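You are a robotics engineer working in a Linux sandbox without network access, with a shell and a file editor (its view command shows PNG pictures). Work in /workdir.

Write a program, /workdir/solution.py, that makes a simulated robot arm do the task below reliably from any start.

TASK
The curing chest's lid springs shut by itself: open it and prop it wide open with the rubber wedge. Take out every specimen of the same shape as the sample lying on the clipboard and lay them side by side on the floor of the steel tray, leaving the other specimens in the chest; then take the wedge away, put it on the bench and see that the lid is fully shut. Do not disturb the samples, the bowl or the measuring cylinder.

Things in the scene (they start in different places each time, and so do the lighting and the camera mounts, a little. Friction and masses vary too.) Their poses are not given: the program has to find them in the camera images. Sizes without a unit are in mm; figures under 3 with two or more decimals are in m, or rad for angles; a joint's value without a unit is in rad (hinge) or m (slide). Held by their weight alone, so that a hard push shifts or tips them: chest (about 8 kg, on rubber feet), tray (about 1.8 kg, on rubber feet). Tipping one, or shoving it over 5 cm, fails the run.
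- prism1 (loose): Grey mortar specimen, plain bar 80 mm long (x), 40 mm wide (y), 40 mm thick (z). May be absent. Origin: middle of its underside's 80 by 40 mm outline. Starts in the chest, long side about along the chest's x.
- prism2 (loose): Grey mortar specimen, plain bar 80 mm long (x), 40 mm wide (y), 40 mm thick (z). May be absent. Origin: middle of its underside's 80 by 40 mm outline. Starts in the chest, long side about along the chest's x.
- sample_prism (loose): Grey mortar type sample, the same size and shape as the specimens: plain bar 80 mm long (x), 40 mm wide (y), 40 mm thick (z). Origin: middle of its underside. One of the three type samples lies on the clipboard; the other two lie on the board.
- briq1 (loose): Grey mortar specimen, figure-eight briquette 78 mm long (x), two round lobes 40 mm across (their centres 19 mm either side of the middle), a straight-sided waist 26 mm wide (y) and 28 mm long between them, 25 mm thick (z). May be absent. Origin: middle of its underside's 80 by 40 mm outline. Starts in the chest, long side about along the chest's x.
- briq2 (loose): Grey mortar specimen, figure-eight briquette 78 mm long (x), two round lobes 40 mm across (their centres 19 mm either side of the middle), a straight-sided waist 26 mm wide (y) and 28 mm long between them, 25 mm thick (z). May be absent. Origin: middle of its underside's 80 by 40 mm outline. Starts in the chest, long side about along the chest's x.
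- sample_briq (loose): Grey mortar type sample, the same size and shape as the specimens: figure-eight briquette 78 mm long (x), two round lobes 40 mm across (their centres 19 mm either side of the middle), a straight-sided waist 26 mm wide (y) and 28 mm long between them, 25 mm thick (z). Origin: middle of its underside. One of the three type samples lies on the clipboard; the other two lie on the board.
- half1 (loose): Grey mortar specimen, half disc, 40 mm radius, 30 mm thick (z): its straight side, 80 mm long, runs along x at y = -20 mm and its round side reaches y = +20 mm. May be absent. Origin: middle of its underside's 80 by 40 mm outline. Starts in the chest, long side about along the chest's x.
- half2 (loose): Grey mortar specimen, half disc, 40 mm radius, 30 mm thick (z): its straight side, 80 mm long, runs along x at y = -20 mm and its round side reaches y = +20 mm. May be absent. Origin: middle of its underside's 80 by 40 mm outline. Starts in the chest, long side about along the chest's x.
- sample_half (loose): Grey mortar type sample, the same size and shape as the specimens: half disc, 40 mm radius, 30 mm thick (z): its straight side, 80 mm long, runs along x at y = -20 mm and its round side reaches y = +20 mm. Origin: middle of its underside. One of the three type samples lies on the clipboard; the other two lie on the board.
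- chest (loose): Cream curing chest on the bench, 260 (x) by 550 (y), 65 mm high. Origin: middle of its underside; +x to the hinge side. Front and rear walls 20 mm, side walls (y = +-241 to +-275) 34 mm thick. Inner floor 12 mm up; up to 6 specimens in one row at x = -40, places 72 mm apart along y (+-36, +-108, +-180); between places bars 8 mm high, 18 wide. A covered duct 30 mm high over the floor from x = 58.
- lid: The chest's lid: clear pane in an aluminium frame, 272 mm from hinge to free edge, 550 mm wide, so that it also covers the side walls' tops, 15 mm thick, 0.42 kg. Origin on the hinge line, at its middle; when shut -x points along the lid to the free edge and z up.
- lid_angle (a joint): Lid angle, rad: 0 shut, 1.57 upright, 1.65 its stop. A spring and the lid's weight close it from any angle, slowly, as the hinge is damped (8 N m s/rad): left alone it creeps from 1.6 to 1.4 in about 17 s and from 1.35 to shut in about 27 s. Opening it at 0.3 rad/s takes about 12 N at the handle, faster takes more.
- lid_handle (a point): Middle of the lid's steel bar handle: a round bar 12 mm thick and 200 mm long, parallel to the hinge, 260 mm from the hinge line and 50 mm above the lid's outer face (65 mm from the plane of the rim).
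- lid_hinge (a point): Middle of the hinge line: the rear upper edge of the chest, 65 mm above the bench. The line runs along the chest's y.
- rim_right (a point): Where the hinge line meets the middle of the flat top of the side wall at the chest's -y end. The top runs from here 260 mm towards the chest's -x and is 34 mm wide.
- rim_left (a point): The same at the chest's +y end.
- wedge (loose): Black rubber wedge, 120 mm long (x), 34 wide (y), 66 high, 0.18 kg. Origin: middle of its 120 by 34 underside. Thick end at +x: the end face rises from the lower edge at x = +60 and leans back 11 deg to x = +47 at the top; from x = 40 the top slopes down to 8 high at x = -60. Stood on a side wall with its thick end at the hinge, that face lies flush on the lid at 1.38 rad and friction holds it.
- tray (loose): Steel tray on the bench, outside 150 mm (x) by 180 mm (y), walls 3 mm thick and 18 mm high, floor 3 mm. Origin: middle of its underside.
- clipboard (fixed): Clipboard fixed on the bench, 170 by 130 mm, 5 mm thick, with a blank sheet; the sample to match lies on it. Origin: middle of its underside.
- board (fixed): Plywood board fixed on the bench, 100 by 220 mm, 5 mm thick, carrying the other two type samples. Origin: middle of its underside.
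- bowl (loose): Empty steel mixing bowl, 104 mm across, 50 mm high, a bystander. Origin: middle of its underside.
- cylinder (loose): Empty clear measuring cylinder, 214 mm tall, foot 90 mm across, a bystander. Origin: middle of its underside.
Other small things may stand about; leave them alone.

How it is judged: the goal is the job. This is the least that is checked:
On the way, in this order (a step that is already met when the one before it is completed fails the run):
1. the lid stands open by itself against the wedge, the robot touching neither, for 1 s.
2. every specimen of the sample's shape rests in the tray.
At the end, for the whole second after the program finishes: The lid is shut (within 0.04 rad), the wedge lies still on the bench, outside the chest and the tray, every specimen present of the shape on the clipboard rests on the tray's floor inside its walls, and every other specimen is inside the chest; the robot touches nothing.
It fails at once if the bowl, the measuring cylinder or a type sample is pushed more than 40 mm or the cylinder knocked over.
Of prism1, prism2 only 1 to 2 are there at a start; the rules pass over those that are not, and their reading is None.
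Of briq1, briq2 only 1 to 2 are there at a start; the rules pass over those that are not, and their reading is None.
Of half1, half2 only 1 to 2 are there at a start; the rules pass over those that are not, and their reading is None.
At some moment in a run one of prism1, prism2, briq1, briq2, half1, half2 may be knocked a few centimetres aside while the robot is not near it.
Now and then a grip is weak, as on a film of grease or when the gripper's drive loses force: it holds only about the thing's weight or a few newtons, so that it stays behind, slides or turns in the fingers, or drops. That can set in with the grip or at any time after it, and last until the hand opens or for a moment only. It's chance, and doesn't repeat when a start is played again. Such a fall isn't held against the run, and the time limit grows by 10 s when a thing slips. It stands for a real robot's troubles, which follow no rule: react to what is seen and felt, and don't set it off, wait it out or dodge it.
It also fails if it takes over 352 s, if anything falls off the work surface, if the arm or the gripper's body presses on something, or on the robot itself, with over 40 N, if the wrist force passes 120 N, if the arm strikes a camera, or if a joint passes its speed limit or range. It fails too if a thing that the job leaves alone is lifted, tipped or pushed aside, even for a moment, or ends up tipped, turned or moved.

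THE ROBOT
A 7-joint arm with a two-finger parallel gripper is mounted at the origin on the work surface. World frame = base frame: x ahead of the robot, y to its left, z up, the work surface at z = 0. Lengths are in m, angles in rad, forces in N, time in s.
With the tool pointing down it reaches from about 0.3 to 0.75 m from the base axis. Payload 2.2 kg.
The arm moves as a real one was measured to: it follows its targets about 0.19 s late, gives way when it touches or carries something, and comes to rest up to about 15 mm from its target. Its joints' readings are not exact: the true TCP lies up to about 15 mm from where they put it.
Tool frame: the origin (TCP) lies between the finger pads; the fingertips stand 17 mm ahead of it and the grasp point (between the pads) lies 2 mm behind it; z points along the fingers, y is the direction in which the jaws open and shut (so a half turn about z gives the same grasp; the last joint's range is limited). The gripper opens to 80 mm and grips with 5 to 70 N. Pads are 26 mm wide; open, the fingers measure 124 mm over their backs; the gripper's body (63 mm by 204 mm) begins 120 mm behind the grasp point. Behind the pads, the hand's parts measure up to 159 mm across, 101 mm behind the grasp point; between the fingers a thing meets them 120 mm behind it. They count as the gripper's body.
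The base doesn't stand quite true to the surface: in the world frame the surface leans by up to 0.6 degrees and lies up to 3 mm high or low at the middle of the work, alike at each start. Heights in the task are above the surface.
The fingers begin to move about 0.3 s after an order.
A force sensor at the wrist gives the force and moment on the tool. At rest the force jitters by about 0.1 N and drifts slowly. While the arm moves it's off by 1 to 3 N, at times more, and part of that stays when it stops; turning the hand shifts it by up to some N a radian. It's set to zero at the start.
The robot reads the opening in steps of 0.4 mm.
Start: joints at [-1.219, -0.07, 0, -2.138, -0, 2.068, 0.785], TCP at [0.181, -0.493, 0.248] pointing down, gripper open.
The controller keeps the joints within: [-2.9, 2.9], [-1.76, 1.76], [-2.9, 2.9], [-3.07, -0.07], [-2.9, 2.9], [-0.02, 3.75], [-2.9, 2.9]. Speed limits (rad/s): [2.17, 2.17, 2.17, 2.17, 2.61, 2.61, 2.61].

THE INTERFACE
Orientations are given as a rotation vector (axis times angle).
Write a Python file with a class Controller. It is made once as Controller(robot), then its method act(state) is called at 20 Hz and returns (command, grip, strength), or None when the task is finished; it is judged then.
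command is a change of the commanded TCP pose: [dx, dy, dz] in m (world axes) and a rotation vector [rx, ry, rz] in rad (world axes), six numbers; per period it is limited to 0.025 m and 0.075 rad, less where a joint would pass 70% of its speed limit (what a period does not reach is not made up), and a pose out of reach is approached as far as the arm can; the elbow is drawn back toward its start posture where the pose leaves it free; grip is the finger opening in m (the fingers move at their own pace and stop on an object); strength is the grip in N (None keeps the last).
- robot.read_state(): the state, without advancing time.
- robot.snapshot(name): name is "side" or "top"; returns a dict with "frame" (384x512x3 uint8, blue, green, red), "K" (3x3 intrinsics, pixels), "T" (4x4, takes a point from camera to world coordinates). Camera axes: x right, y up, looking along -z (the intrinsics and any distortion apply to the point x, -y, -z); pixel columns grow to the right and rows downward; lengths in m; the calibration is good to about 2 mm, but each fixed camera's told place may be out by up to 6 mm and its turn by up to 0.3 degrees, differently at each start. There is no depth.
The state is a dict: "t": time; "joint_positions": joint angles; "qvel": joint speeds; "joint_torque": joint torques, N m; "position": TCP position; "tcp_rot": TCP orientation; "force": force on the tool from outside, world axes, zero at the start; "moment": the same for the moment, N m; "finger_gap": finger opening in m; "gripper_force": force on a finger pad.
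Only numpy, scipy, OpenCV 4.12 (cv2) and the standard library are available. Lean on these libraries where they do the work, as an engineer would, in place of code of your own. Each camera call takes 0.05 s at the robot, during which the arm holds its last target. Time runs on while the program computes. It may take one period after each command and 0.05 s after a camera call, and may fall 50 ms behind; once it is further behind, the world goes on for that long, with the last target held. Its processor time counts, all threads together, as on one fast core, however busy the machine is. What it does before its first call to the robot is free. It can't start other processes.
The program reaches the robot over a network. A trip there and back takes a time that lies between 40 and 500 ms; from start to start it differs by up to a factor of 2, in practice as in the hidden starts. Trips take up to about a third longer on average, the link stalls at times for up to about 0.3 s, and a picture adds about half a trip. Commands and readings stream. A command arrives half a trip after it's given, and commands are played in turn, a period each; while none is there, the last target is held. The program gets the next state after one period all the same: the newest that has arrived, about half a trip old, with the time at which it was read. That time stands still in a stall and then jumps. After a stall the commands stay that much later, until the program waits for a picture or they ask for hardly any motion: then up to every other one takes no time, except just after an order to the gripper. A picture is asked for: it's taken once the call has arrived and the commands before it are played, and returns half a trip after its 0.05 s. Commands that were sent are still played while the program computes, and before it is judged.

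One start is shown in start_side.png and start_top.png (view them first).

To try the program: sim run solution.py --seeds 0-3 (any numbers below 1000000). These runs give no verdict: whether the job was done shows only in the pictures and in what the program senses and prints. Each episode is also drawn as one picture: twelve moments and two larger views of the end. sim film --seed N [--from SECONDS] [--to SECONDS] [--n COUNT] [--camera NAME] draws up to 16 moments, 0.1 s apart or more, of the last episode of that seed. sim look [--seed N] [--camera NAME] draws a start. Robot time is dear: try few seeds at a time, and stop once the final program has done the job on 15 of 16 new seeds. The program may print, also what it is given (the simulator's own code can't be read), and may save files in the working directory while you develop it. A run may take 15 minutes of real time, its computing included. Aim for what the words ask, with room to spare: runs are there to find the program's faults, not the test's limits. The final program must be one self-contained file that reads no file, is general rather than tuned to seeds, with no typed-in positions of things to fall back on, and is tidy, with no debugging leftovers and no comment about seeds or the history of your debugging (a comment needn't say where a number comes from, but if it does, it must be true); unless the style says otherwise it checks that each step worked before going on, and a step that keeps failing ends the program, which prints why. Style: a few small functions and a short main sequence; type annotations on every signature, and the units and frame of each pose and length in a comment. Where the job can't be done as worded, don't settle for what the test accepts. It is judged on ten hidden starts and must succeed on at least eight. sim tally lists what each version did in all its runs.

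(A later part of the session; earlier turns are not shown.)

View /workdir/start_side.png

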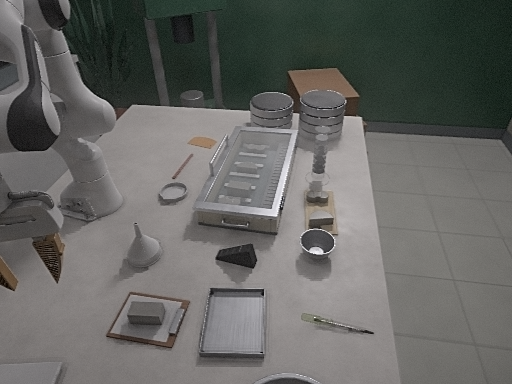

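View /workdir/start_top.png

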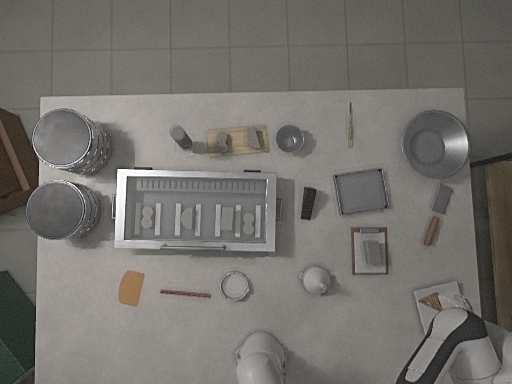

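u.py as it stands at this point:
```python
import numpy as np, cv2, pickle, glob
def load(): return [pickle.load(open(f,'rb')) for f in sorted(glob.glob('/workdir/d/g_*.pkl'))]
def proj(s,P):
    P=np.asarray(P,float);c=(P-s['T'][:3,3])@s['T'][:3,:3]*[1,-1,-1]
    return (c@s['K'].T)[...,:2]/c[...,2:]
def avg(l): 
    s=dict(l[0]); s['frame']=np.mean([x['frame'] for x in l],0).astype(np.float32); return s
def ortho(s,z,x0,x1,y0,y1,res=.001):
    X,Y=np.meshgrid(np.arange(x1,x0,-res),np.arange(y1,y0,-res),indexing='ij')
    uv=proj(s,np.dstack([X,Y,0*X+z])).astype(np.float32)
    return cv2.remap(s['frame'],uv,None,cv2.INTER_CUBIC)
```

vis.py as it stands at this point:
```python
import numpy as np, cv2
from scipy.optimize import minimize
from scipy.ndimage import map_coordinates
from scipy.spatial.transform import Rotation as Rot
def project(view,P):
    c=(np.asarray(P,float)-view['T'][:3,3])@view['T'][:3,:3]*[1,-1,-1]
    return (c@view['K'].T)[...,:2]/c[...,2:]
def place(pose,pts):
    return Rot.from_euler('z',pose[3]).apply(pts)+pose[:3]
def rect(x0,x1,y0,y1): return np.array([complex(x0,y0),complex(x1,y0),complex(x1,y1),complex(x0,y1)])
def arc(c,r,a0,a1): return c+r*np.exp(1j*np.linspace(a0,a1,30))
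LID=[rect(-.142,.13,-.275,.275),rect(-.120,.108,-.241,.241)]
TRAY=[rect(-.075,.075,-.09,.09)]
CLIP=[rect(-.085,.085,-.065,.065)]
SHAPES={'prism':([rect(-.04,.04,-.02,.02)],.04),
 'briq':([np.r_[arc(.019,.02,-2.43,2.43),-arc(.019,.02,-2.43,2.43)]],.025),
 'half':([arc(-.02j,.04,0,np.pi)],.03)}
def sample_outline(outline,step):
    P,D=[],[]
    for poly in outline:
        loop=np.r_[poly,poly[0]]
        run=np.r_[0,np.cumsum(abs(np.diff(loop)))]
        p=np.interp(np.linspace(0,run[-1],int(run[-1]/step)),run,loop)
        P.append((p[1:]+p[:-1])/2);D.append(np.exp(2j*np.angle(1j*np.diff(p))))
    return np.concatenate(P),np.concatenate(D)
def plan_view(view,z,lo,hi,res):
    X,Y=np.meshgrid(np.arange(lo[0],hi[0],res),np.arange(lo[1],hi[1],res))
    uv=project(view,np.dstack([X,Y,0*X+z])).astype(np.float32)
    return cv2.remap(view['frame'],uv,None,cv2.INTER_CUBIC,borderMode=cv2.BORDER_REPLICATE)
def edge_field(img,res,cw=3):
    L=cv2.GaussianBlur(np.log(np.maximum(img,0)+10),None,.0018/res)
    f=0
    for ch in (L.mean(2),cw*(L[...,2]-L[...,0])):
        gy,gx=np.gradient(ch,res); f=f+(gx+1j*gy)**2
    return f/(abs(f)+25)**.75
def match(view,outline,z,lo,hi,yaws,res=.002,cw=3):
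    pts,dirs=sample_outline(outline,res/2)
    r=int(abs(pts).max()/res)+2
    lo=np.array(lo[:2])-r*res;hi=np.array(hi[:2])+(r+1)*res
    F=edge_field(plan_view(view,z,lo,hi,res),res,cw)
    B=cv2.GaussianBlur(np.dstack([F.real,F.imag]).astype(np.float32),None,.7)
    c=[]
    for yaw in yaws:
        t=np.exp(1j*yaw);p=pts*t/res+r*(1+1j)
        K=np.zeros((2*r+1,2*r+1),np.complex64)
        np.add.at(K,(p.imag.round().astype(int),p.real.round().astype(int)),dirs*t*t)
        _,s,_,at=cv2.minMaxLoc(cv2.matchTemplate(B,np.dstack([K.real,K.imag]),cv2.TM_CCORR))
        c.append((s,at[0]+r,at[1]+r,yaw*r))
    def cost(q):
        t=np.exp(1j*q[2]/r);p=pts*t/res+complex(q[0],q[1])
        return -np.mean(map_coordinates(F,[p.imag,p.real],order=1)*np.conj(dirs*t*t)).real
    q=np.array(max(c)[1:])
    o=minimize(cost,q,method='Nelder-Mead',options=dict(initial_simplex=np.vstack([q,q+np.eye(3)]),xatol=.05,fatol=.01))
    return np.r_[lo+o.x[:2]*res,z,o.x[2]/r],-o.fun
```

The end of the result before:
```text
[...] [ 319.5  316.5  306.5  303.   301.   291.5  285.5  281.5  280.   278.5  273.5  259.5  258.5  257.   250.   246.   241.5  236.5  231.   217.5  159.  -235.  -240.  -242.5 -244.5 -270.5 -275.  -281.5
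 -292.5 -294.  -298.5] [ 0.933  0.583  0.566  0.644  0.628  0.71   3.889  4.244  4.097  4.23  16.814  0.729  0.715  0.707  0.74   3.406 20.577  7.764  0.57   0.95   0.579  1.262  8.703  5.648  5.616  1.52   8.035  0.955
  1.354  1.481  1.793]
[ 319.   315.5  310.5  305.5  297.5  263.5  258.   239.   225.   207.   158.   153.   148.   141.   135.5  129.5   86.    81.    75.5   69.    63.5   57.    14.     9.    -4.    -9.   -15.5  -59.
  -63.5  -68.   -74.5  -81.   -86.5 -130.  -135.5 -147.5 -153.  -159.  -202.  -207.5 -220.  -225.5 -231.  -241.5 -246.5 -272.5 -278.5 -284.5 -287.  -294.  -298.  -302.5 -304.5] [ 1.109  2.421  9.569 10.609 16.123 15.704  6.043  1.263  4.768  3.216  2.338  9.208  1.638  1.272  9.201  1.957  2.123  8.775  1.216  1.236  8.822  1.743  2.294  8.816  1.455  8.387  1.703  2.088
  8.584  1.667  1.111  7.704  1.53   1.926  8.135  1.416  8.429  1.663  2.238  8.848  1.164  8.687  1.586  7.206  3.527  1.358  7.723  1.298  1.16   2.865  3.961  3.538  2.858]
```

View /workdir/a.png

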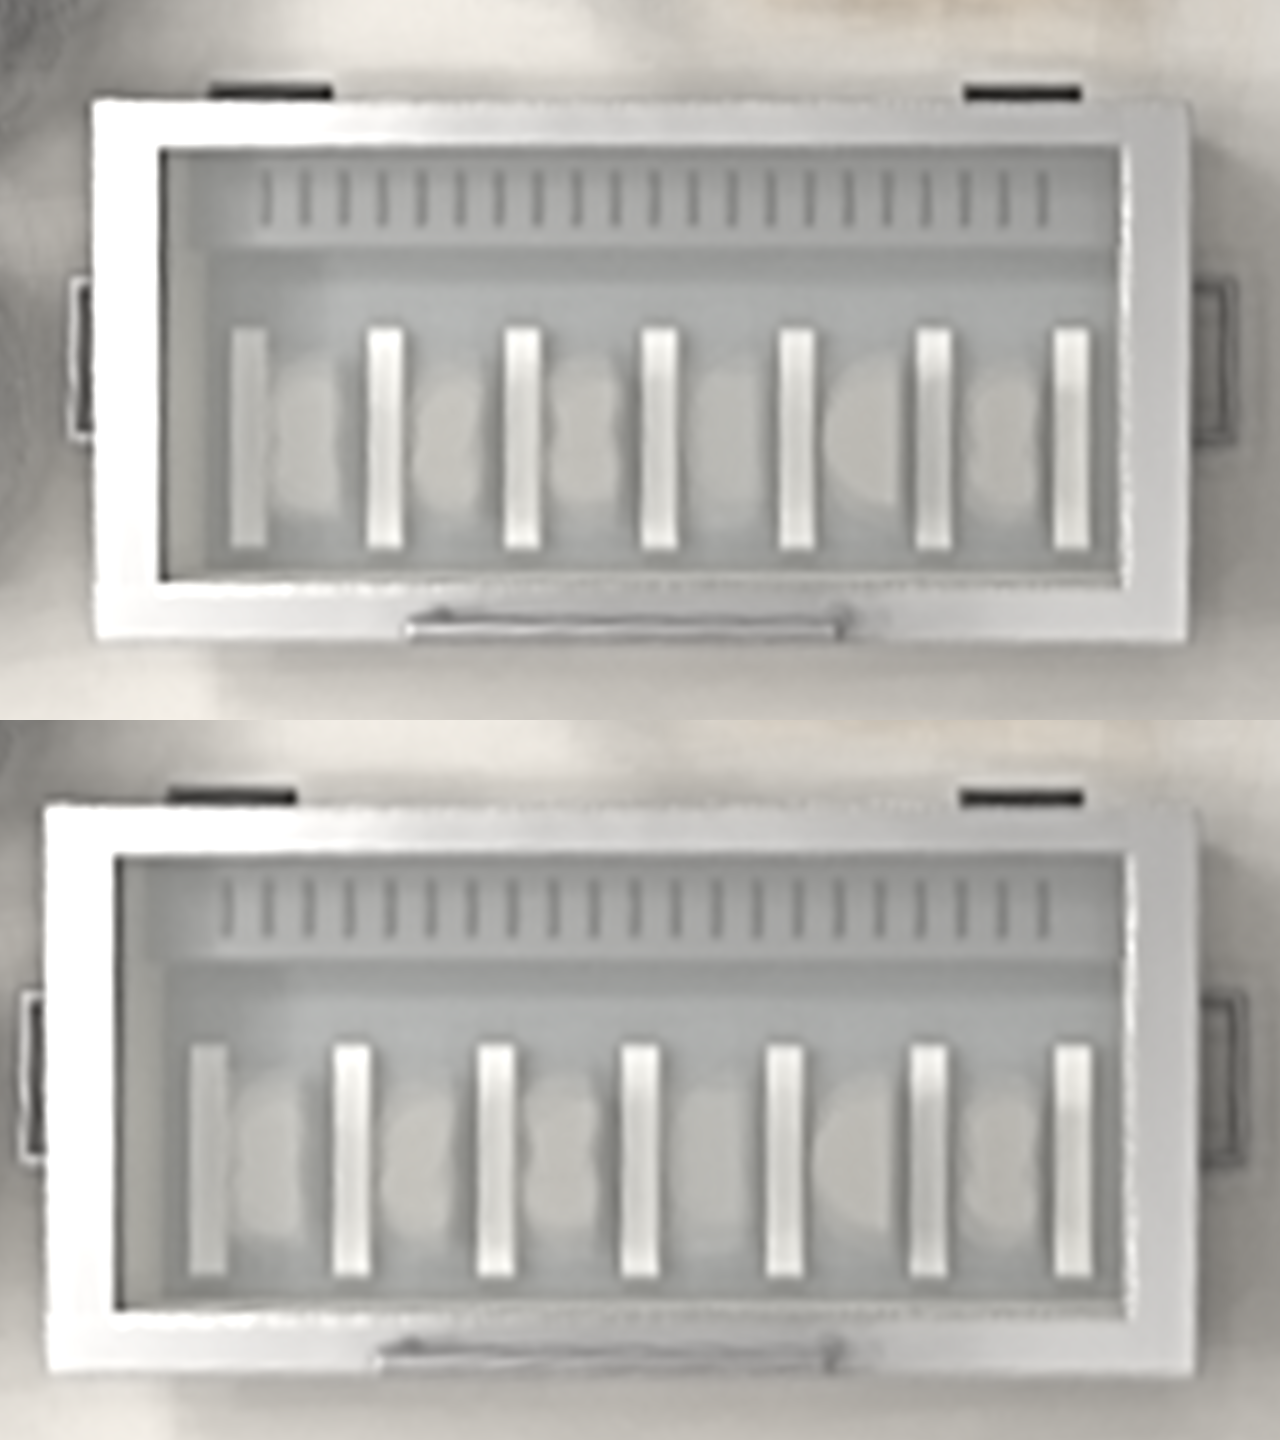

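```bash
cd /workdir; sed -i 's/rect(-.120,.108/rect(-.118,.106/' vis.py; cat vis.py > e1.py; cat >> e1.py <<'E'
import pickle,time
def hand(yaw,tilt=0,spin=0): return Rot.from_euler('ZYZX',[yaw,-tilt,spin,np.pi])
class Controller:
    def __init__(s,robot):
        s.r=robot;s.st=robot.read_state();s.p=s.st['position'].copy();s.R=Rot.from_rotvec(s.st['tcp_rot']);s.g=.08
        s.log=[];s.pics=[];s.tag='';s.gen=s.main()
    def act(s,st):
        s.st=st
        c=next(s.gen,None)
        s.log.append((st,s.p.copy(),s.R.as_rotvec(),s.tag))
        if c is None: pickle.dump((s.log,s.pics),open(f'/workdir/d/e1_{time.time():.2f}.pkl','wb'));return None
        return c,s.g,20
    def move(s,p,R,v=.25):
        d=np.r_[p-s.p,(R*s.R.inv()).as_rotvec()]
        n=int(max(np.linalg.norm(d[:3])/v,np.linalg.norm(d[3:])/.7)*20)+6
        for w in np.diff(.5-.5*np.cos(np.linspace(0,np.pi,n+1))):
            s.p=s.p+d[:3]*w;s.R=Rot.from_rotvec(d[3:]*w)*s.R;yield d*w
    def wait(s,t):
        for _ in range(int(t*20)): yield np.zeros(6)
    def snap(s): s.pics.append((s.tag,s.st,s.r.snapshot('top'),s.r.snapshot('side')))
    def main(s):
        s.snap();top=dict(s.pics[0][2]);top['frame']=top['frame'].astype('f4')
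        ch,_=match(top,LID,.08,(.25,-.6),(.72,.6),np.arange(-.5,.5,.025),.004);ch[2]=0
        for i,(p,tilt,spin) in enumerate([((0,-.58,.12),0,0),((0,-.38,.13),.4,0),((.06,-.258,.13),.4,0),((-.04,-.18,.13),0,0),((-.04,0,.13),0,0),((-.04,.18,.13),0,0),((0,.18,.14),.5,0),((0,0,.14),.5,0),((0,-.18,.14),.5,0),((0,-.18,.14),.5,1.57),((0,-.22,.13),0,1.57),((0,-.258,.13),0,0)]):
            s.tag=f'm{i}';yield from s.move(place(ch,p),hand(ch[3],tilt,spin))
            s.tag=f'w{i}';yield from s.wait(1.5);s.snap()
            s.g=.08-s.g;yield from s.wait(1.5);s.snap()
        s.g=0;yield from s.wait(1.5)
        s.tag='touch';f0=s.st['force']
        for k in range(120):
            if (s.st['force']-f0)[2]>12:break
            s.p[2]-=.0006;yield np.array([0,0,-.0006,0,0,0])
        yield from s.wait(1);s.snap()
        s.tag='up';yield from s.move(s.p+[0,0,.05],s.R);yield from s.wait(1)
        for ax in (0,1):
          s.tag=f'slow{ax}'
          for sg in (1,-1):
            for k in range(50):
                d=np.eye(6)[ax]*sg*.0005;s.p+=d[:3];yield d
E
sim run e1.py --seeds 0-1; cat > t2.py <<'E'
from u import *; from vis import *
np.set_printoptions(precision=1,suppress=True,linewidth=200)
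for f in sorted(glob.glob('d/e1_*')):
  log,pics=pickle.load(open(f,'rb'))
  for i,(st,p,r,tag) in enumerate(log[:-1]):
    if log[i+1][3]!=tag or (f==sorted(glob.glob('d/e1_*'))[0] and tag in('w1','touch','slow0','slow1') and i%5==0):
        print(tag,round(st['t'],2),st['position']*1e3,(st['position']-p)*1e3,(Rot.from_rotvec(st['tcp_rot'])*Rot.from_rotvec(r).inv()).as_rotvec()*1e3,st['force'],round(st['finger_gap']*1e3,1),round(st['gripper_force'],1))
T=[]
for tag,st,top,side in pics[1:25]:
  for v in (top,side):
    R=Rot.from_rotvec(st['tcp_rot']);g=st['finger_gap']/2
    c=proj(v,st['position']);im=cv2.resize(cv2.getRectSubPix(v['frame'],(64,64),tuple(c)),None,fx=3,fy=3,interpolation=cv2.INTER_CUBIC)
    im=cv2.convertScaleAbs(im,alpha=1.4)
    for q in proj(v,st['position']+R.apply([[0,g,.017],[0,-g,.017]])): cv2.circle(im,tuple(((q-c+32)*3).astype(int)),2,(255,0,0),-1)
    T.append(im)
cv2.imwrite('a.png',np.vstack([np.hstack(T[i:i+8]) for i in range(0,48,8)]))
E
python3 t2.py
```

View /workdir/a.png

```text
seed 0: stopped at 0.42 s: the program stopped with an error, or used up its computing time (0.42 s)
  peaks (forces smoothed over 0.04 s; joint_speed as a share of its limit): {'wrist_N': 0.05, 'joint_speed': 0.0}
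  printed:
    Traceback (most recent call last):
      File "/workdir/e1.py", line 63, in act
        c=next(s.gen,None)
      File "/workdir/e1.py", line 79, in main
        s.tag=f'm{i}';yield from s.move(place(ch,p),hand(ch[3],tilt,spin))
                                                    ~~~~^^^^^^^^^^^^^^^^^
      File "/workdir/e1.py", line 56, in hand
        def hand(yaw,tilt=0,spin=0): return Rot.from_euler('ZYZX',[yaw,-tilt,spin,np.pi])
                                            ~~~~~~~~~~~~~~^^^^^^^^^^^^^^^^^^^^^^^^^^^^^^^
      File "scipy/spatial/transform/_rotation.pyx", line 1413, in scipy.spatial.transform._rotation.Rotation.from_euler
    ValueError: Expected axis specification to be a non-empty string of upto 3 characters, got ZYZX
seed 1: stopped at 0.51 s: the program stopped with an error, or used up its computing time (0.51 s)
  peaks (forces smoothed over 0.04 s; joint_speed as a share of its limit): {'wrist_N': 0.05, 'joint_speed': 0.0}
  printed:
    Traceback (most recent call last):
      File "/workdir/e1.py", line 63, in act
        c=next(s.gen,None)
      File "/workdir/e1.py", line 79, in main
        s.tag=f'm{i}';yield from s.move(place(ch,p),hand(ch[3],tilt,spin))
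                                                    ~~~~^^^^^^^^^^^^^^^^^
      File "/workdir/e1.py", line 56, in hand
        def hand(yaw,tilt=0,spin=0): return Rot.from_euler('ZYZX',[yaw,-tilt,spin,np.pi])
                                            ~~~~~~~~~~~~~~^^^^^^^^^^^^^^^^^^^^^^^^^^^^^^^
      File "scipy/spatial/transform/_rotation.pyx", line 1413, in scipy.spatial.transform._rotation.Rotation.from_euler
    ValueError: Expected axis specification to be a non-empty string of upto 3 characters, got ZYZX
2 run
Traceback (most recent call last):
  File "/workdir/t2.py", line 9, in <module>
    for tag,st,top,side in pics[1:25]:
                           ^^^^
NameError: name 'pics' is not defined
```

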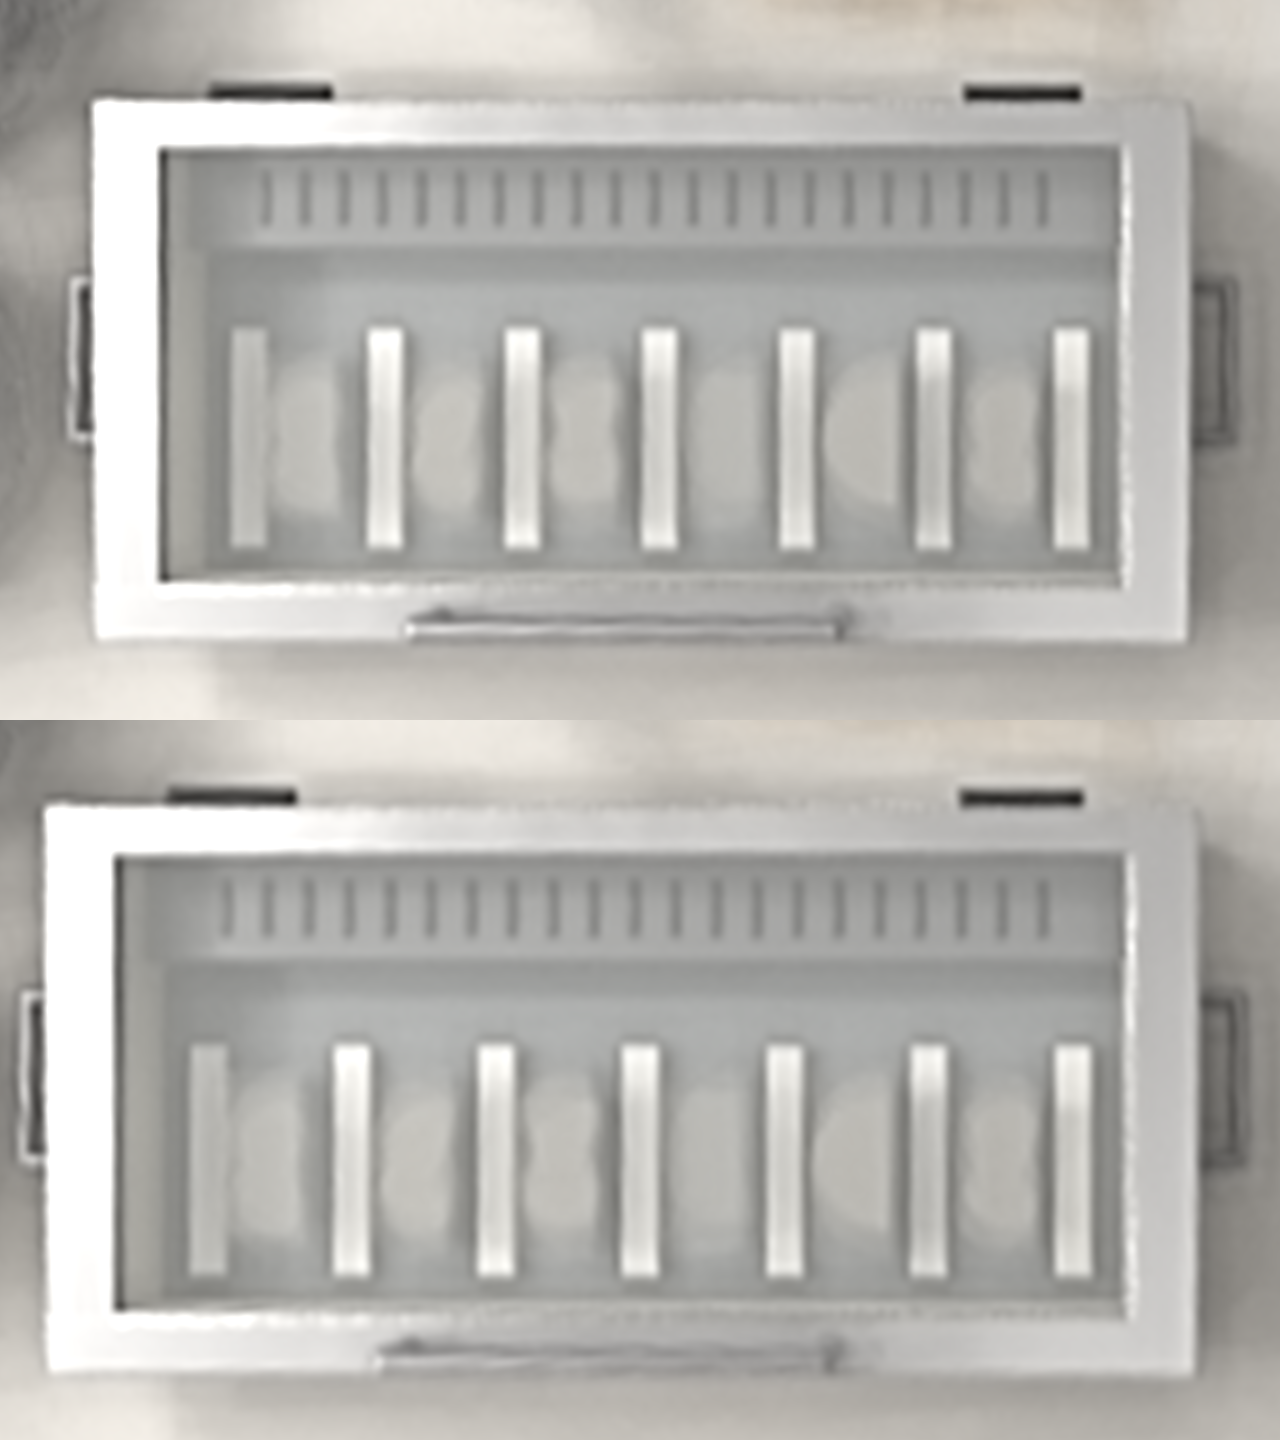

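```bash
cd /workdir; sed -i "s/Rot.from_euler('ZYZX',\[yaw,-tilt,spin,np.pi\])/Rot.from_euler('ZYZ',[yaw,-tilt,spin])*Rot.from_euler('x',np.pi)/" e1.py; time sim run e1.py --seeds 0-1; python3 t2.py
```

View /workdir/a.png

```text
seed 0: ran (84.15 s, 0.12 s of it while the program computed)
  peaks (forces smoothed over 0.04 s; joint_speed as a share of its limit): {'wrist_N': 16.39, 'joint_speed': 0.5}
seed 1: ran (87.76 s, 0.11 s of it while the program computed)
  peaks (forces smoothed over 0.04 s; joint_speed as a share of its limit): {'wrist_N': 15.07, 'joint_speed': 0.53}
seed 0 drawn, picture: /workdir/pics/film_20_0.png
seed 1 drawn, picture: /workdir/pics/film_20_1.png
2 run
m0 2.29 [ 424.3 -369.8  132.4] [-31.4  -1.6  12.4] [  13.8    5.4 -126.1] [0.4 0.9 0.4] 80.2 0.0
w0 5.72 [ 449.2 -365.7  118.9] [-6.5  2.6 -1.1] [ 0.2 17.8 -6.2] [-1.3 -0.1 -0.3] 0.4 0.0
m1 7.21 [ 489.  -217.1  120.9] [  9.4 -47.3  -9.1] [ 34.2 113.2   5.5] [-1.5  1.   0.5] 0.4 0.0
w1 7.32 [ 488.3 -191.7  122.5] [  8.7 -22.   -7.5] [28.1 68.8  6.3] [-0.3  1.6 -0.1] 0.4 0.0
w1 7.57 [ 482.7 -165.5  124.1] [ 3.1  4.2 -5.9] [15.9 23.3  6. ] [-1.   1.  -0.9] 0.4 0.0
w1 7.81 [ 480.4 -168.4  124.8] [ 0.7  1.3 -5.2] [13.  19.5  0.4] [-0.5  0.1 -0.8] 0.4 0.0
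w1 8.07 [ 480.2 -169.4  125. ] [ 0.5  0.3 -5. ] [14.1 18.2 -1.7] [-0.9  0.1 -0.4] 0.4 0.0
w1 8.3 [ 480.6 -168.9  125.2] [ 0.9  0.8 -4.8] [15.1 17.  -1. ] [-0.7 -0.2 -0.4] 0.4 0.0
w1 8.56 [ 480.8 -168.9  125.4] [ 1.1  0.9 -4.6] [16.3 15.8 -1.5] [-0.8 -0.2 -0.3] 0.4 0.0
w1 9.22 [ 480.9 -168.5  125.4] [ 1.2  1.2 -4.6] [18.2 14.2 -2. ] [-1.1 -0.5 -0.3] 0.4 0.0
w1 9.44 [ 480.8 -168.6  125.4] [ 1.2  1.1 -4.6] [18.3 14.2 -2.1] [-1.2 -0.3  0. ] 0.4 0.0
w1 9.72 [ 480.8 -168.7  125.4] [ 1.2  1.1 -4.6] [18.9 13.6 -2.4] [-1.2 -0.5 -0.5] 11.3 0.0
w1 9.97 [ 480.8 -168.8  125.4] [ 1.2  0.9 -4.6] [18.1 13.6 -0.7] [-1.4 -0.6 -0.5] 36.0 0.0
w1 10.22 [ 480.7 -169.   125.4] [ 1.1  0.8 -4.6] [17.1 13.8  1.4] [-1.2 -0.5 -0.3] 61.0 0.0
w1 10.47 [ 480.7 -169.1  125.4] [ 1.   0.6 -4.6] [16.2 14.   3.4] [-0.8 -0.3 -0.2] 79.4 0.0
w1 10.61 [ 480.6 -169.2  125.4] [ 1.   0.5 -4.6] [15.7 14.   4.4] [-1.1 -0.6 -0.3] 80.2 0.0
m2 11.86 [516.7 -98.1 131.3] [-37.1 -42.4   1.3] [-0.6 16.3 13.7] [-2.9 -1.7  0.5] 80.2 0.0
w2 15.26 [546.4 -56.2 127.8] [-7.4 -0.5 -2.2] [ 1.4 16.8  6.6] [-1.1 -0.2 -0.3] 0.4 0.0
m3 16.51 [497.7  -2.5 120. ] [ 33.9 -36.1 -10. ] [ -19.1 -144.5   13.5] [-0.6  1.   1. ] 0.4 0.0
w3 19.98 [464.7  30.4 124.6] [ 0.9 -3.2 -5.4] [ -6.8 -10.   13.9] [-1.1 -0.7 -0.1] 80.2 0.0
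m4 21.4 [475.  162.9 131.2] [-10.2 -49.5   1.2] [  4.7 -19.1  13.2] [-1.1  2.3 -0.8] 80.2 0.0
w4 24.92 [483.8 210.8 127.3] [-1.4 -1.5 -2.7] [ 7.7 -9.2  5.1] [-1.3 -0.1 -0. ] 0.4 0.0
m5 26.54 [489.5 290.7 132.8] [ -17.2 -100.3    2.8] [ 16.4 -11.3   6.9] [-0.4  0.2 -1.1] 0.4 0.0
w5 30.35 [506.9 386.9 127.1] [ 0.2 -4.1 -2.9] [ -0.9 -12.6   6. ] [-1.   0.  -0.4] 80.2 0.0
m6 31.82 [538.1 389.9 128.4] [ -8.3   3.6 -11.6] [  4.8 208.2   0.5] [0.3 0.5 0. ] 80.2 0.0
w6 35.28 [549.  384.9 133.1] [ 2.5 -1.4 -6.9] [-21.2  16.4  -3.2] [-1.2 -0.1 -0.5] 0.4 0.0
m7 36.74 [544.6 255.  132.4] [19.6 47.4 -7.6] [-30.    3.2 -23. ] [-1.3 -0.  -0.9] 0.4 0.0
w7 40.15 [526.1 205.9 134. ] [ 1.1 -1.7 -6. ] [-13.4  12.8 -18.4] [-0.9 -0.1 -0.5] 80.2 0.0
m8 41.63 [518.   72.7 132. ] [14.5 43.8 -8. ] [-18.4  18.2 -25.1] [-1.1 -1.5 -0.8] 80.2 0.0
w8 45.02 [504.7  27.2 133.7] [ 1.2 -1.7 -6.3] [-12.1  19.2  -7.1] [-0.9 -0.4 -0.5] 0.4 0.0
m9 48.0 [504.5  27.1 133.6] [ 1.  -1.8 -6.4] [  55.5   11.7 -118.8] [-0.9 -1.1 -0. ] 0.4 0.0
w9 51.43 [505.2  28.6 133.8] [ 1.7 -0.2 -6.2] [-1.8 20.5 -7.6] [-0.7 -1.7 -0.3] 80.2 0.0
m10 52.94 [492.6  -2.7 135.9] [-6.2  8.1  5.9] [ -25.1 -157.5  -11.6] [-0.8 -2.5  0.4] 80.2 0.0
w10 56.34 [498.2 -12.7 127.4] [-0.5 -1.9 -2.6] [-10.3 -12.9  -6.3] [-1.3 -1.6  0.1] 0.4 0.0
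m11 59.25 [496.  -47.4 127.4] [ 1.8  1.2 -2.6] [ -8.7 -11.4 103.1] [-1.7  0.2 -0. ] 0.4 0.0
w11 64.56 [495.6 -50.8 127.3] [ 1.4 -2.2 -2.7] [ -8.  -11.4  14.7] [-1.1  0.  -0. ] 0.4 0.0
touch 64.77 [495.5 -50.7 127.3] [ 1.3 -2.1 -0.3] [ -8.  -11.4  14.8] [-1.1  0.1  0. ] 0.4 0.0
touch 65.01 [495.5 -50.7 127.3] [ 1.3 -2.1  2.7] [ -7.9 -11.3  14.7] [-1.1 -0.1 -0.1] 0.4 0.0
touch 65.27 [494.9 -50.7 125.9] [ 0.7 -2.1  4.3] [-7.7 -8.5 14.8] [-1.4 -0.4  0. ] 0.4 0.0
touch 65.52 [493.7 -50.6 123. ] [-0.5 -2.   4.4] [-7.2 -2.7 14.8] [-0.5 -0.2  0.8] 0.4 0.0
touch 65.77 [492.6 -50.5 120.3] [-1.6 -1.9  4.7] [-6.8  2.7 14.8] [-0.9 -0.7  0.5] 0.4 0.0
touch 66.0 [491.9 -50.5 118.7] [-2.3 -1.9  6.1] [-6.5  5.9 14.9] [-0.8 -0.4 -0. ] 0.4 0.0
touch 66.27 [490.9 -50.4 116.4] [-3.3 -1.8  6.8] [-6.1 10.6 14.8] [-1.6 -0.6  0.5] 0.4 0.0
touch 66.52 [489.8 -50.3 113.7] [-4.4 -1.7  7.1] [-5.7 15.7 14.8] [-1.  -0.3 -0. ] 0.4 0.0
touch 66.76 [490.  -50.3 111. ] [-4.2 -1.7  7.4] [-5.7 16.6 14.9] [-1.3 -0.3 -0.1] 0.4 0.0
touch 67.02 [490.5 -50.4 108. ] [-3.7 -1.8  7.4] [-5.7 16.9 14.9] [-1.  -0.3  0.1] 0.4 0.0
touch 67.25 [490.8 -50.5 105.3] [-3.4 -1.9  7.7] [-5.8 17.  14.9] [-0.8 -0.1  0.8] 0.4 0.0
touch 67.51 [490.9 -50.5 102.2] [-3.3 -1.9  7.6] [-5.9 17.1 15. ] [-1.3 -0.3 -0.3] 0.4 0.0
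touch 67.77 [491.  -50.5 100.5] [-3.2 -1.9  8.9] [-5.9 16.8 15.1] [-1.6 -0.3  1.7] 0.4 0.8
touch 68.02 [491.  -50.5  99.7] [-3.2 -1.9 11.1] [-6.  15.5 15. ] [-2.2 -0.1  3.4] 0.4 1.6
touch 68.27 [490.9 -50.5  98.8] [-3.3 -1.9 13.2] [-6.1 14.5 15. ] [-2.9 -0.4  4.8] 0.4 2.3
touch 68.51 [490.9 -50.5  97.9] [-3.3 -1.9 15.3] [-6.2 13.6 15. ] [-2.8 -0.1  6.3] 0.4 3.0
touch 68.77 [490.8 -50.4  96.9] [-3.4 -1.8 17.3] [-6.3 12.7 15.2] [-3.4 -0.   7.7] 0.4 3.7
touch 69.02 [490.7 -50.4  95.9] [-3.5 -1.8 19.3] [-6.3 11.8 15.1] [-4.2  0.2  8.8] 0.4 4.4
touch 69.26 [490.6 -50.4  95. ] [-3.5 -1.8 21.4] [-6.4 11.1 15.1] [-4.7  0.3 10.1] 0.4 5.1
touch 69.52 [490.6 -50.4  94. ] [-3.6 -1.8 23.4] [-6.5 10.1 15.2] [-4.9  0.3 11.5] 0.4 5.9
touch 69.76 [490.6 -50.4  93.5] [-3.6 -1.8 23.5] [-6.6  9.5 15.2] [-5.6  0.1 13.7] 0.4 7.0
touch 70.02 [490.7 -50.4  93.4] [-3.5 -1.8 23.4] [-6.6  8.9 15.2] [-6.3  0.4 15.4] 0.4 7.9
touch 70.27 [490.6 -50.4  93.4] [-3.6 -1.8 23.4] [-6.6  9.  15.2] [-6.2  0.3 15.5] 0.4 7.9
touch 70.52 [490.6 -50.4  93.4] [-3.6 -1.8 23.4] [-6.6  8.9 15.1] [-6.4  0.3 15.5] 0.4 7.9
touch 70.56 [490.7 -50.4  93.4] [-3.5 -1.8 23.4] [-6.6  8.9 15.1] [-6.2  0.4 15.3] 0.4 7.9
up 72.44 [496.8 -50.9 114.4] [ 2.6 -2.3 -5.6] [-7.9 -8.6 14.8] [-1.1 -0.3 -0.1] 0.4 0.0
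slow0 72.66 [496.8 -50.9 114.4] [ 0.6 -2.3 -5.6] [-8.  -8.6 14.8] [-1.1 -0.4  0.1] 0.4 0.0
slow0 72.92 [496.8 -50.9 114.4] [-1.9 -2.3 -5.6] [-8.  -8.7 14.9] [-1.2 -0.2 -0. ] 0.4 0.0
slow0 73.17 [497.7 -50.7 115.1] [-3.5 -2.1 -4.9] [ -8.1 -10.2  15. ] [-1.3 -0.2 -0.2] 0.4 0.0
slow0 73.41 [499.3 -50.7 116.6] [-4.4 -2.1 -3.4] [ -8.3 -12.1  14.9] [-1.4 -1.   0.1] 0.4 0.0
slow0 73.66 [500.9 -50.7 118.2] [-5.3 -2.1 -1.8] [ -8.5 -13.6  14.9] [-1.3 -0.2  0.4] 0.4 0.0
slow0 73.92 [503.  -50.6 118.8] [-5.7 -2.  -1.2] [ -8.6 -14.4  14.9] [-1.1 -0.1 -0.4] 0.4 0.0
slow0 74.16 [505.4 -50.7 118.7] [-5.8 -2.1 -1.3] [ -8.7 -14.3  14.8] [-1.4 -0.3  0.3] 0.4 0.0
slow0 74.38 [507.6 -50.8 118.6] [-6.1 -2.2 -1.4] [ -8.8 -14.1  14.8] [-1.7 -0.8 -0.1] 0.4 0.0
slow0 74.67 [510.3 -50.9 118.6] [-5.9 -2.3 -1.4] [ -8.9 -14.1  14.7] [-1.  -0.2  0.4] 0.4 0.0
slow0 74.91 [511.8 -50.9 118.5] [-6.9 -2.3 -1.5] [ -8.9 -14.   14.8] [-1.3 -0.2  0. ] 0.4 0.0
slow0 75.15 [514.1 -51.  118.7] [-3.1 -2.4 -1.3] [ -9.  -14.2  14.7] [-1.3  0.4 -0.3] 0.4 0.0
slow0 75.39 [516.3 -51.  118.6] [ 1.6 -2.4 -1.4] [ -9.1 -14.1  14.6] [-0.7  0.   0.1] 0.4 0.0
slow0 75.67 [516.3 -51.  118.3] [ 4.1 -2.4 -1.7] [ -9.  -12.8  14.7] [-1.3 -0.2  0.1] 0.4 0.0
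slow0 75.92 [515.9 -51.  118.2] [ 6.2 -2.4 -1.8] [ -8.9 -11.7  14.6] [-1.3 -0.2  0.2] 0.4 0.0
slow0 76.16 [515.6 -51.  118.1] [ 8.4 -2.4 -1.9] [ -8.8 -10.7  14.7] [-1.4 -0.2  0.1] 0.4 0.0
slow0 76.4 [514.4 -50.9 117.1] [ 9.7 -2.3 -2.9] [-8.5 -8.4 14.6] [-1.5  0.4  0.6] 0.4 0.0
slow0 76.64 [512.5 -50.8 115.7] [10.4 -2.2 -4.3] [-8.2 -4.8 14.4] [-1.7 -0.   0.3] 0.4 0.0
slow0 76.92 [510.4 -50.8 114.1] [10.7 -2.2 -5.9] [-7.8 -1.  14. ] [-1.8  0.1 -0.2] 0.4 0.0
slow0 77.13 [508.4 -50.8 113.7] [11.2 -2.2 -6.3] [-7.6  0.9 13.6] [-1.5 -0.2  0. ] 0.4 0.0
slow0 77.41 [505.3 -50.7 114. ] [10.6 -2.1 -6. ] [-7.3  2.1 13.1] [-1.1 -0.2  0.3] 0.4 0.0
slow0 77.47 [504.7 -50.7 114.1] [10.5 -2.1 -5.9] [-7.2  2.4 13.2] [-0.9 -0.1  0.1] 0.4 0.0
slow1 77.67 [502.4 -50.6 114.2] [ 8.2 -4.  -5.8] [-7.   3.5 12.7] [-1.4  0.2 -0.3] 0.4 0.0
slow1 77.92 [499.8 -50.5 114.4] [ 5.6 -6.4 -5.6] [-6.8  4.7 12.4] [-1.  -0.4 -0.2] 0.4 0.0
slow1 78.16 [498.9 -49.7 114.6] [ 4.7 -8.1 -5.4] [-6.6  4.8 13.5] [-1.1 -0.2  0.2] 0.4 0.0
slow1 78.41 [498.8 -47.5 114.5] [ 4.6 -8.4 -5.5] [-6.4  5.1 13.9] [-1.1  0.2  0.5] 0.4 0.0
slow1 78.66 [498.7 -45.4 114.5] [ 4.5 -8.8 -5.5] [-6.2  5.2 13.5] [-1.3 -0.3  0.2] 0.4 0.0
slow1 78.88 [498.7 -43.6 114.5] [ 4.5 -9.5 -5.5] [-6.1  5.3 13.2] [-1.1 -0.1  0.3] 0.4 0.0
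slow1 79.17 [498.6 -41.2 114.5] [ 4.4 -9.6 -5.5] [-5.8  5.3 12.6] [-1.4  0.1  0. ] 0.4 0.0
slow1 79.4 [498.6 -40.  114.5] [  4.4 -10.9  -5.5] [-5.7  5.3 12.4] [-1.1 -0.5  0.2] 0.4 0.0
slow1 79.65 [498.6 -38.2 114.5] [  4.4 -11.6  -5.5] [-5.6  5.4 11.9] [-1.1 -0.3 -0.1] 0.4 0.0
slow1 79.9 [498.6 -35.6 114.5] [  4.4 -11.5  -5.5] [-5.5  5.5 11.9] [-1.1  0.4  0.2] 0.4 0.0
slow1 80.15 [498.6 -33.  114.5] [ 4.4 -7.4 -5.5] [-5.5  5.6 12.1] [-1.3 -0.6 -0.2] 0.4 0.0
slow1 80.41 [498.6 -30.4 114.5] [ 4.4 -2.3 -5.5] [-5.4  5.6 11.9] [-0.7 -0.3  0.3] 0.4 0.0
slow1 80.64 [498.6 -29.5 114.5] [ 4.4  1.1 -5.5] [-5.4  5.6 12.3] [-1.1 -0.2 -0. ] 0.4 0.0
slow1 80.91 [498.6 -29.5 114.5] [ 4.4  3.6 -5.5] [-5.4  5.6 12.2] [-1.  -0.4  0.2] 0.4 0.0
slow1 81.16 [498.6 -29.8 114.5] [ 4.4  5.8 -5.5] [-5.5  5.6 11.6] [-1.3 -0.2 -0.1] 0.4 0.0
slow1 81.39 [498.5 -31.7 114.5] [ 4.3  6.4 -5.5] [-5.6  5.7  7.9] [-1.   0.2  0. ] 0.4 0.0
slow1 81.67 [498.3 -33.9 114.5] [ 4.1  6.7 -5.5] [-5.9  5.7  3.6] [-1.8 -0.1  0.6] 0.4 0.0
slow1 81.91 [498.2 -35.9 114.6] [ 4.   7.2 -5.4] [-6.   5.6 -0.3] [-1.3 -0.1 -0.1] 0.4 0.0
slow1 82.17 [498.  -38.3 114.5] [ 3.8  7.3 -5.5] [-6.1  5.8 -5.1] [-1.4 -0.3  0.1] 0.4 0.0
slow1 82.41 [497.8 -40.6 114.5] [ 3.6  7.5 -5.5] [-6.1  5.7 -6.8] [-1.7 -0.  -0.2] 0.4 0.0
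m0 2.65 [ 538.  -327.9  131.7] [-42.   -5.1  11.7] [   8.7    1.7 -135.9] [1.4 1.6 1.2] 80.2 0.0
w0 6.21 [ 578.  -323.7  116.3] [-1.9 -1.  -3.7] [-9.8 -1.4 -7. ] [0.  1.3 0.2] 0.4 0.0
m1 7.93 [ 583.6 -182.5  120.3] [ 25.5 -58.5  -9.7] [  5.8 132.5   5. ] [-0.1  0.1  1.6] 0.4 0.0
w1 11.47 [ 558.8 -123.8  123.8] [ 0.6  0.2 -6.2] [ 9.2 20.1  0.9] [0.4 1.  0.3] 79.8 0.0
m2 12.87 [575.9 -62.3 128.6] [-28.7 -66.2  -1.4] [ 5.6 16.5 12.8] [ 1.3  0.2 -0.5] 80.2 0.0
w2 16.39 [596.6   3.3 128.2] [-7.9 -0.6 -1.8] [ 2.2 17.3  7.2] [-0.1  1.2 -0. ] 0.4 0.0
m3 17.86 [551.7  39.9 119.4] [ 55.1 -30.6 -10.6] [  33.3 -196.1   10.6] [3.4 1.3 1.6] 0.4 0.0
w3 21.48 [497.8  71.6 124. ] [ 1.2  1.1 -6. ] [13.1 -8.2  6. ] [0.4 0.7 0.2] 79.8 0.0
m4 22.98 [482.6 173.9 129.9] [  5.5 -75.5  -0.1] [ 15.8 -12.1   8.1] [2.  1.3 2.6] 80.2 0.0
w4 26.59 [475.7 247.6 127.7] [-1.3 -1.8 -2.3] [ 8.2 -9.7  4.7] [ 0.4  1.3 -0.2] 0.4 0.0
m5 28.25 [458.  361.8 131.8] [  0.5 -66.6   1.8] [18.2 -7.6  8.8] [0.6 0.4 0.4] 0.4 0.0
w5 31.8 [458.  424.4 127.3] [ 0.5 -4.  -2.7] [  1.7 -12.4   5.3] [0.  1.1 0. ] 79.8 0.0
m6 33.35 [490.5 433.8 128.7] [ -6.8   1.1 -11.3] [-39.3 181.2   1.3] [-0.5  1.1  0.3] 80.2 0.0
w6 36.91 [500.3 431.4 133.3] [ 3.1 -1.4 -6.7] [-23.5  11.7  -2.7] [-0.   0.9  0.5] 0.4 0.0
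m7 38.44 [521.8 316.1 131.6] [ 5.  62.3 -8.4] [-24.8   3.5 -25.6] [-0.1  5.1  1.6] 0.4 0.0
w7 42.19 [518.4 252.3 133.1] [ 1.5 -1.5 -6.9] [-15.   13.4 -13.6] [0.  1.  0.8] 79.8 0.0
m8 43.82 [537.1 134.5 132.2] [ 0.6 59.6 -7.8] [-21.2  15.4 -16. ] [ 1.7 -0.2  0.7] 80.2 0.0
w8 47.38 [537.6  74.4 133.3] [ 1.2 -0.5 -6.7] [-8.8 22.3 -4.3] [-0.1  0.5  0.3] 0.4 0.0
m9 50.48 [538.   73.2 133.3] [ 1.5 -1.6 -6.7] [  57.4   28.5 -125.1] [-0.6  0.7  1. ] 0.4 0.0
w9 54.07 [538.1  75.2 133.7] [ 1.7  0.3 -6.3] [-2.2 22.6 -5.7] [-1.   1.3 -0. ] 79.4 0.0
m10 55.71 [530.1  48.3 136.4] [-10.7  13.2   6.4] [  14.7 -184.9   -7.5] [-0.4  1.  -0.4] 80.2 0.0
w10 59.24 [540.3  33.9 127.4] [-0.5 -1.3 -2.6] [ -5.9 -12.7  -7.7] [-0.7  1.6  0.1] 0.4 0.0
m11 62.36 [542.9  -0.2 128.6] [-2.   2.5 -1.4] [-11.6 -14.3 195.6] [ 0.9  1.1 -0.4] 0.4 0.0
w11 68.13 [543.3  -4.  128.3] [-1.6 -1.4 -1.7] [ -3.6 -14.6  12.7] [0.5 0.9 0.3] 0.4 0.0
touch 74.09 [538.6  -4.   92.9] [-6.3 -1.4 22.3] [-2.6 15.3 11.7] [-5.1  0.9 14.7] 0.4 7.2
up 76.11 [548.1  -3.7 114.9] [ 3.2 -1.  -5.7] [ -2.  -10.6  11.8] [0.4 1.3 0.3] 0.4 0.0
slow0 81.12 [555.6  -3.8 114.6] [10.7 -1.2 -6. ] [-2.2  2.1 11.6] [1.1 0.9 0.2] 0.4 0.0

real	4m42.506s
user	0m0.071s
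sys	0m0.030s
```

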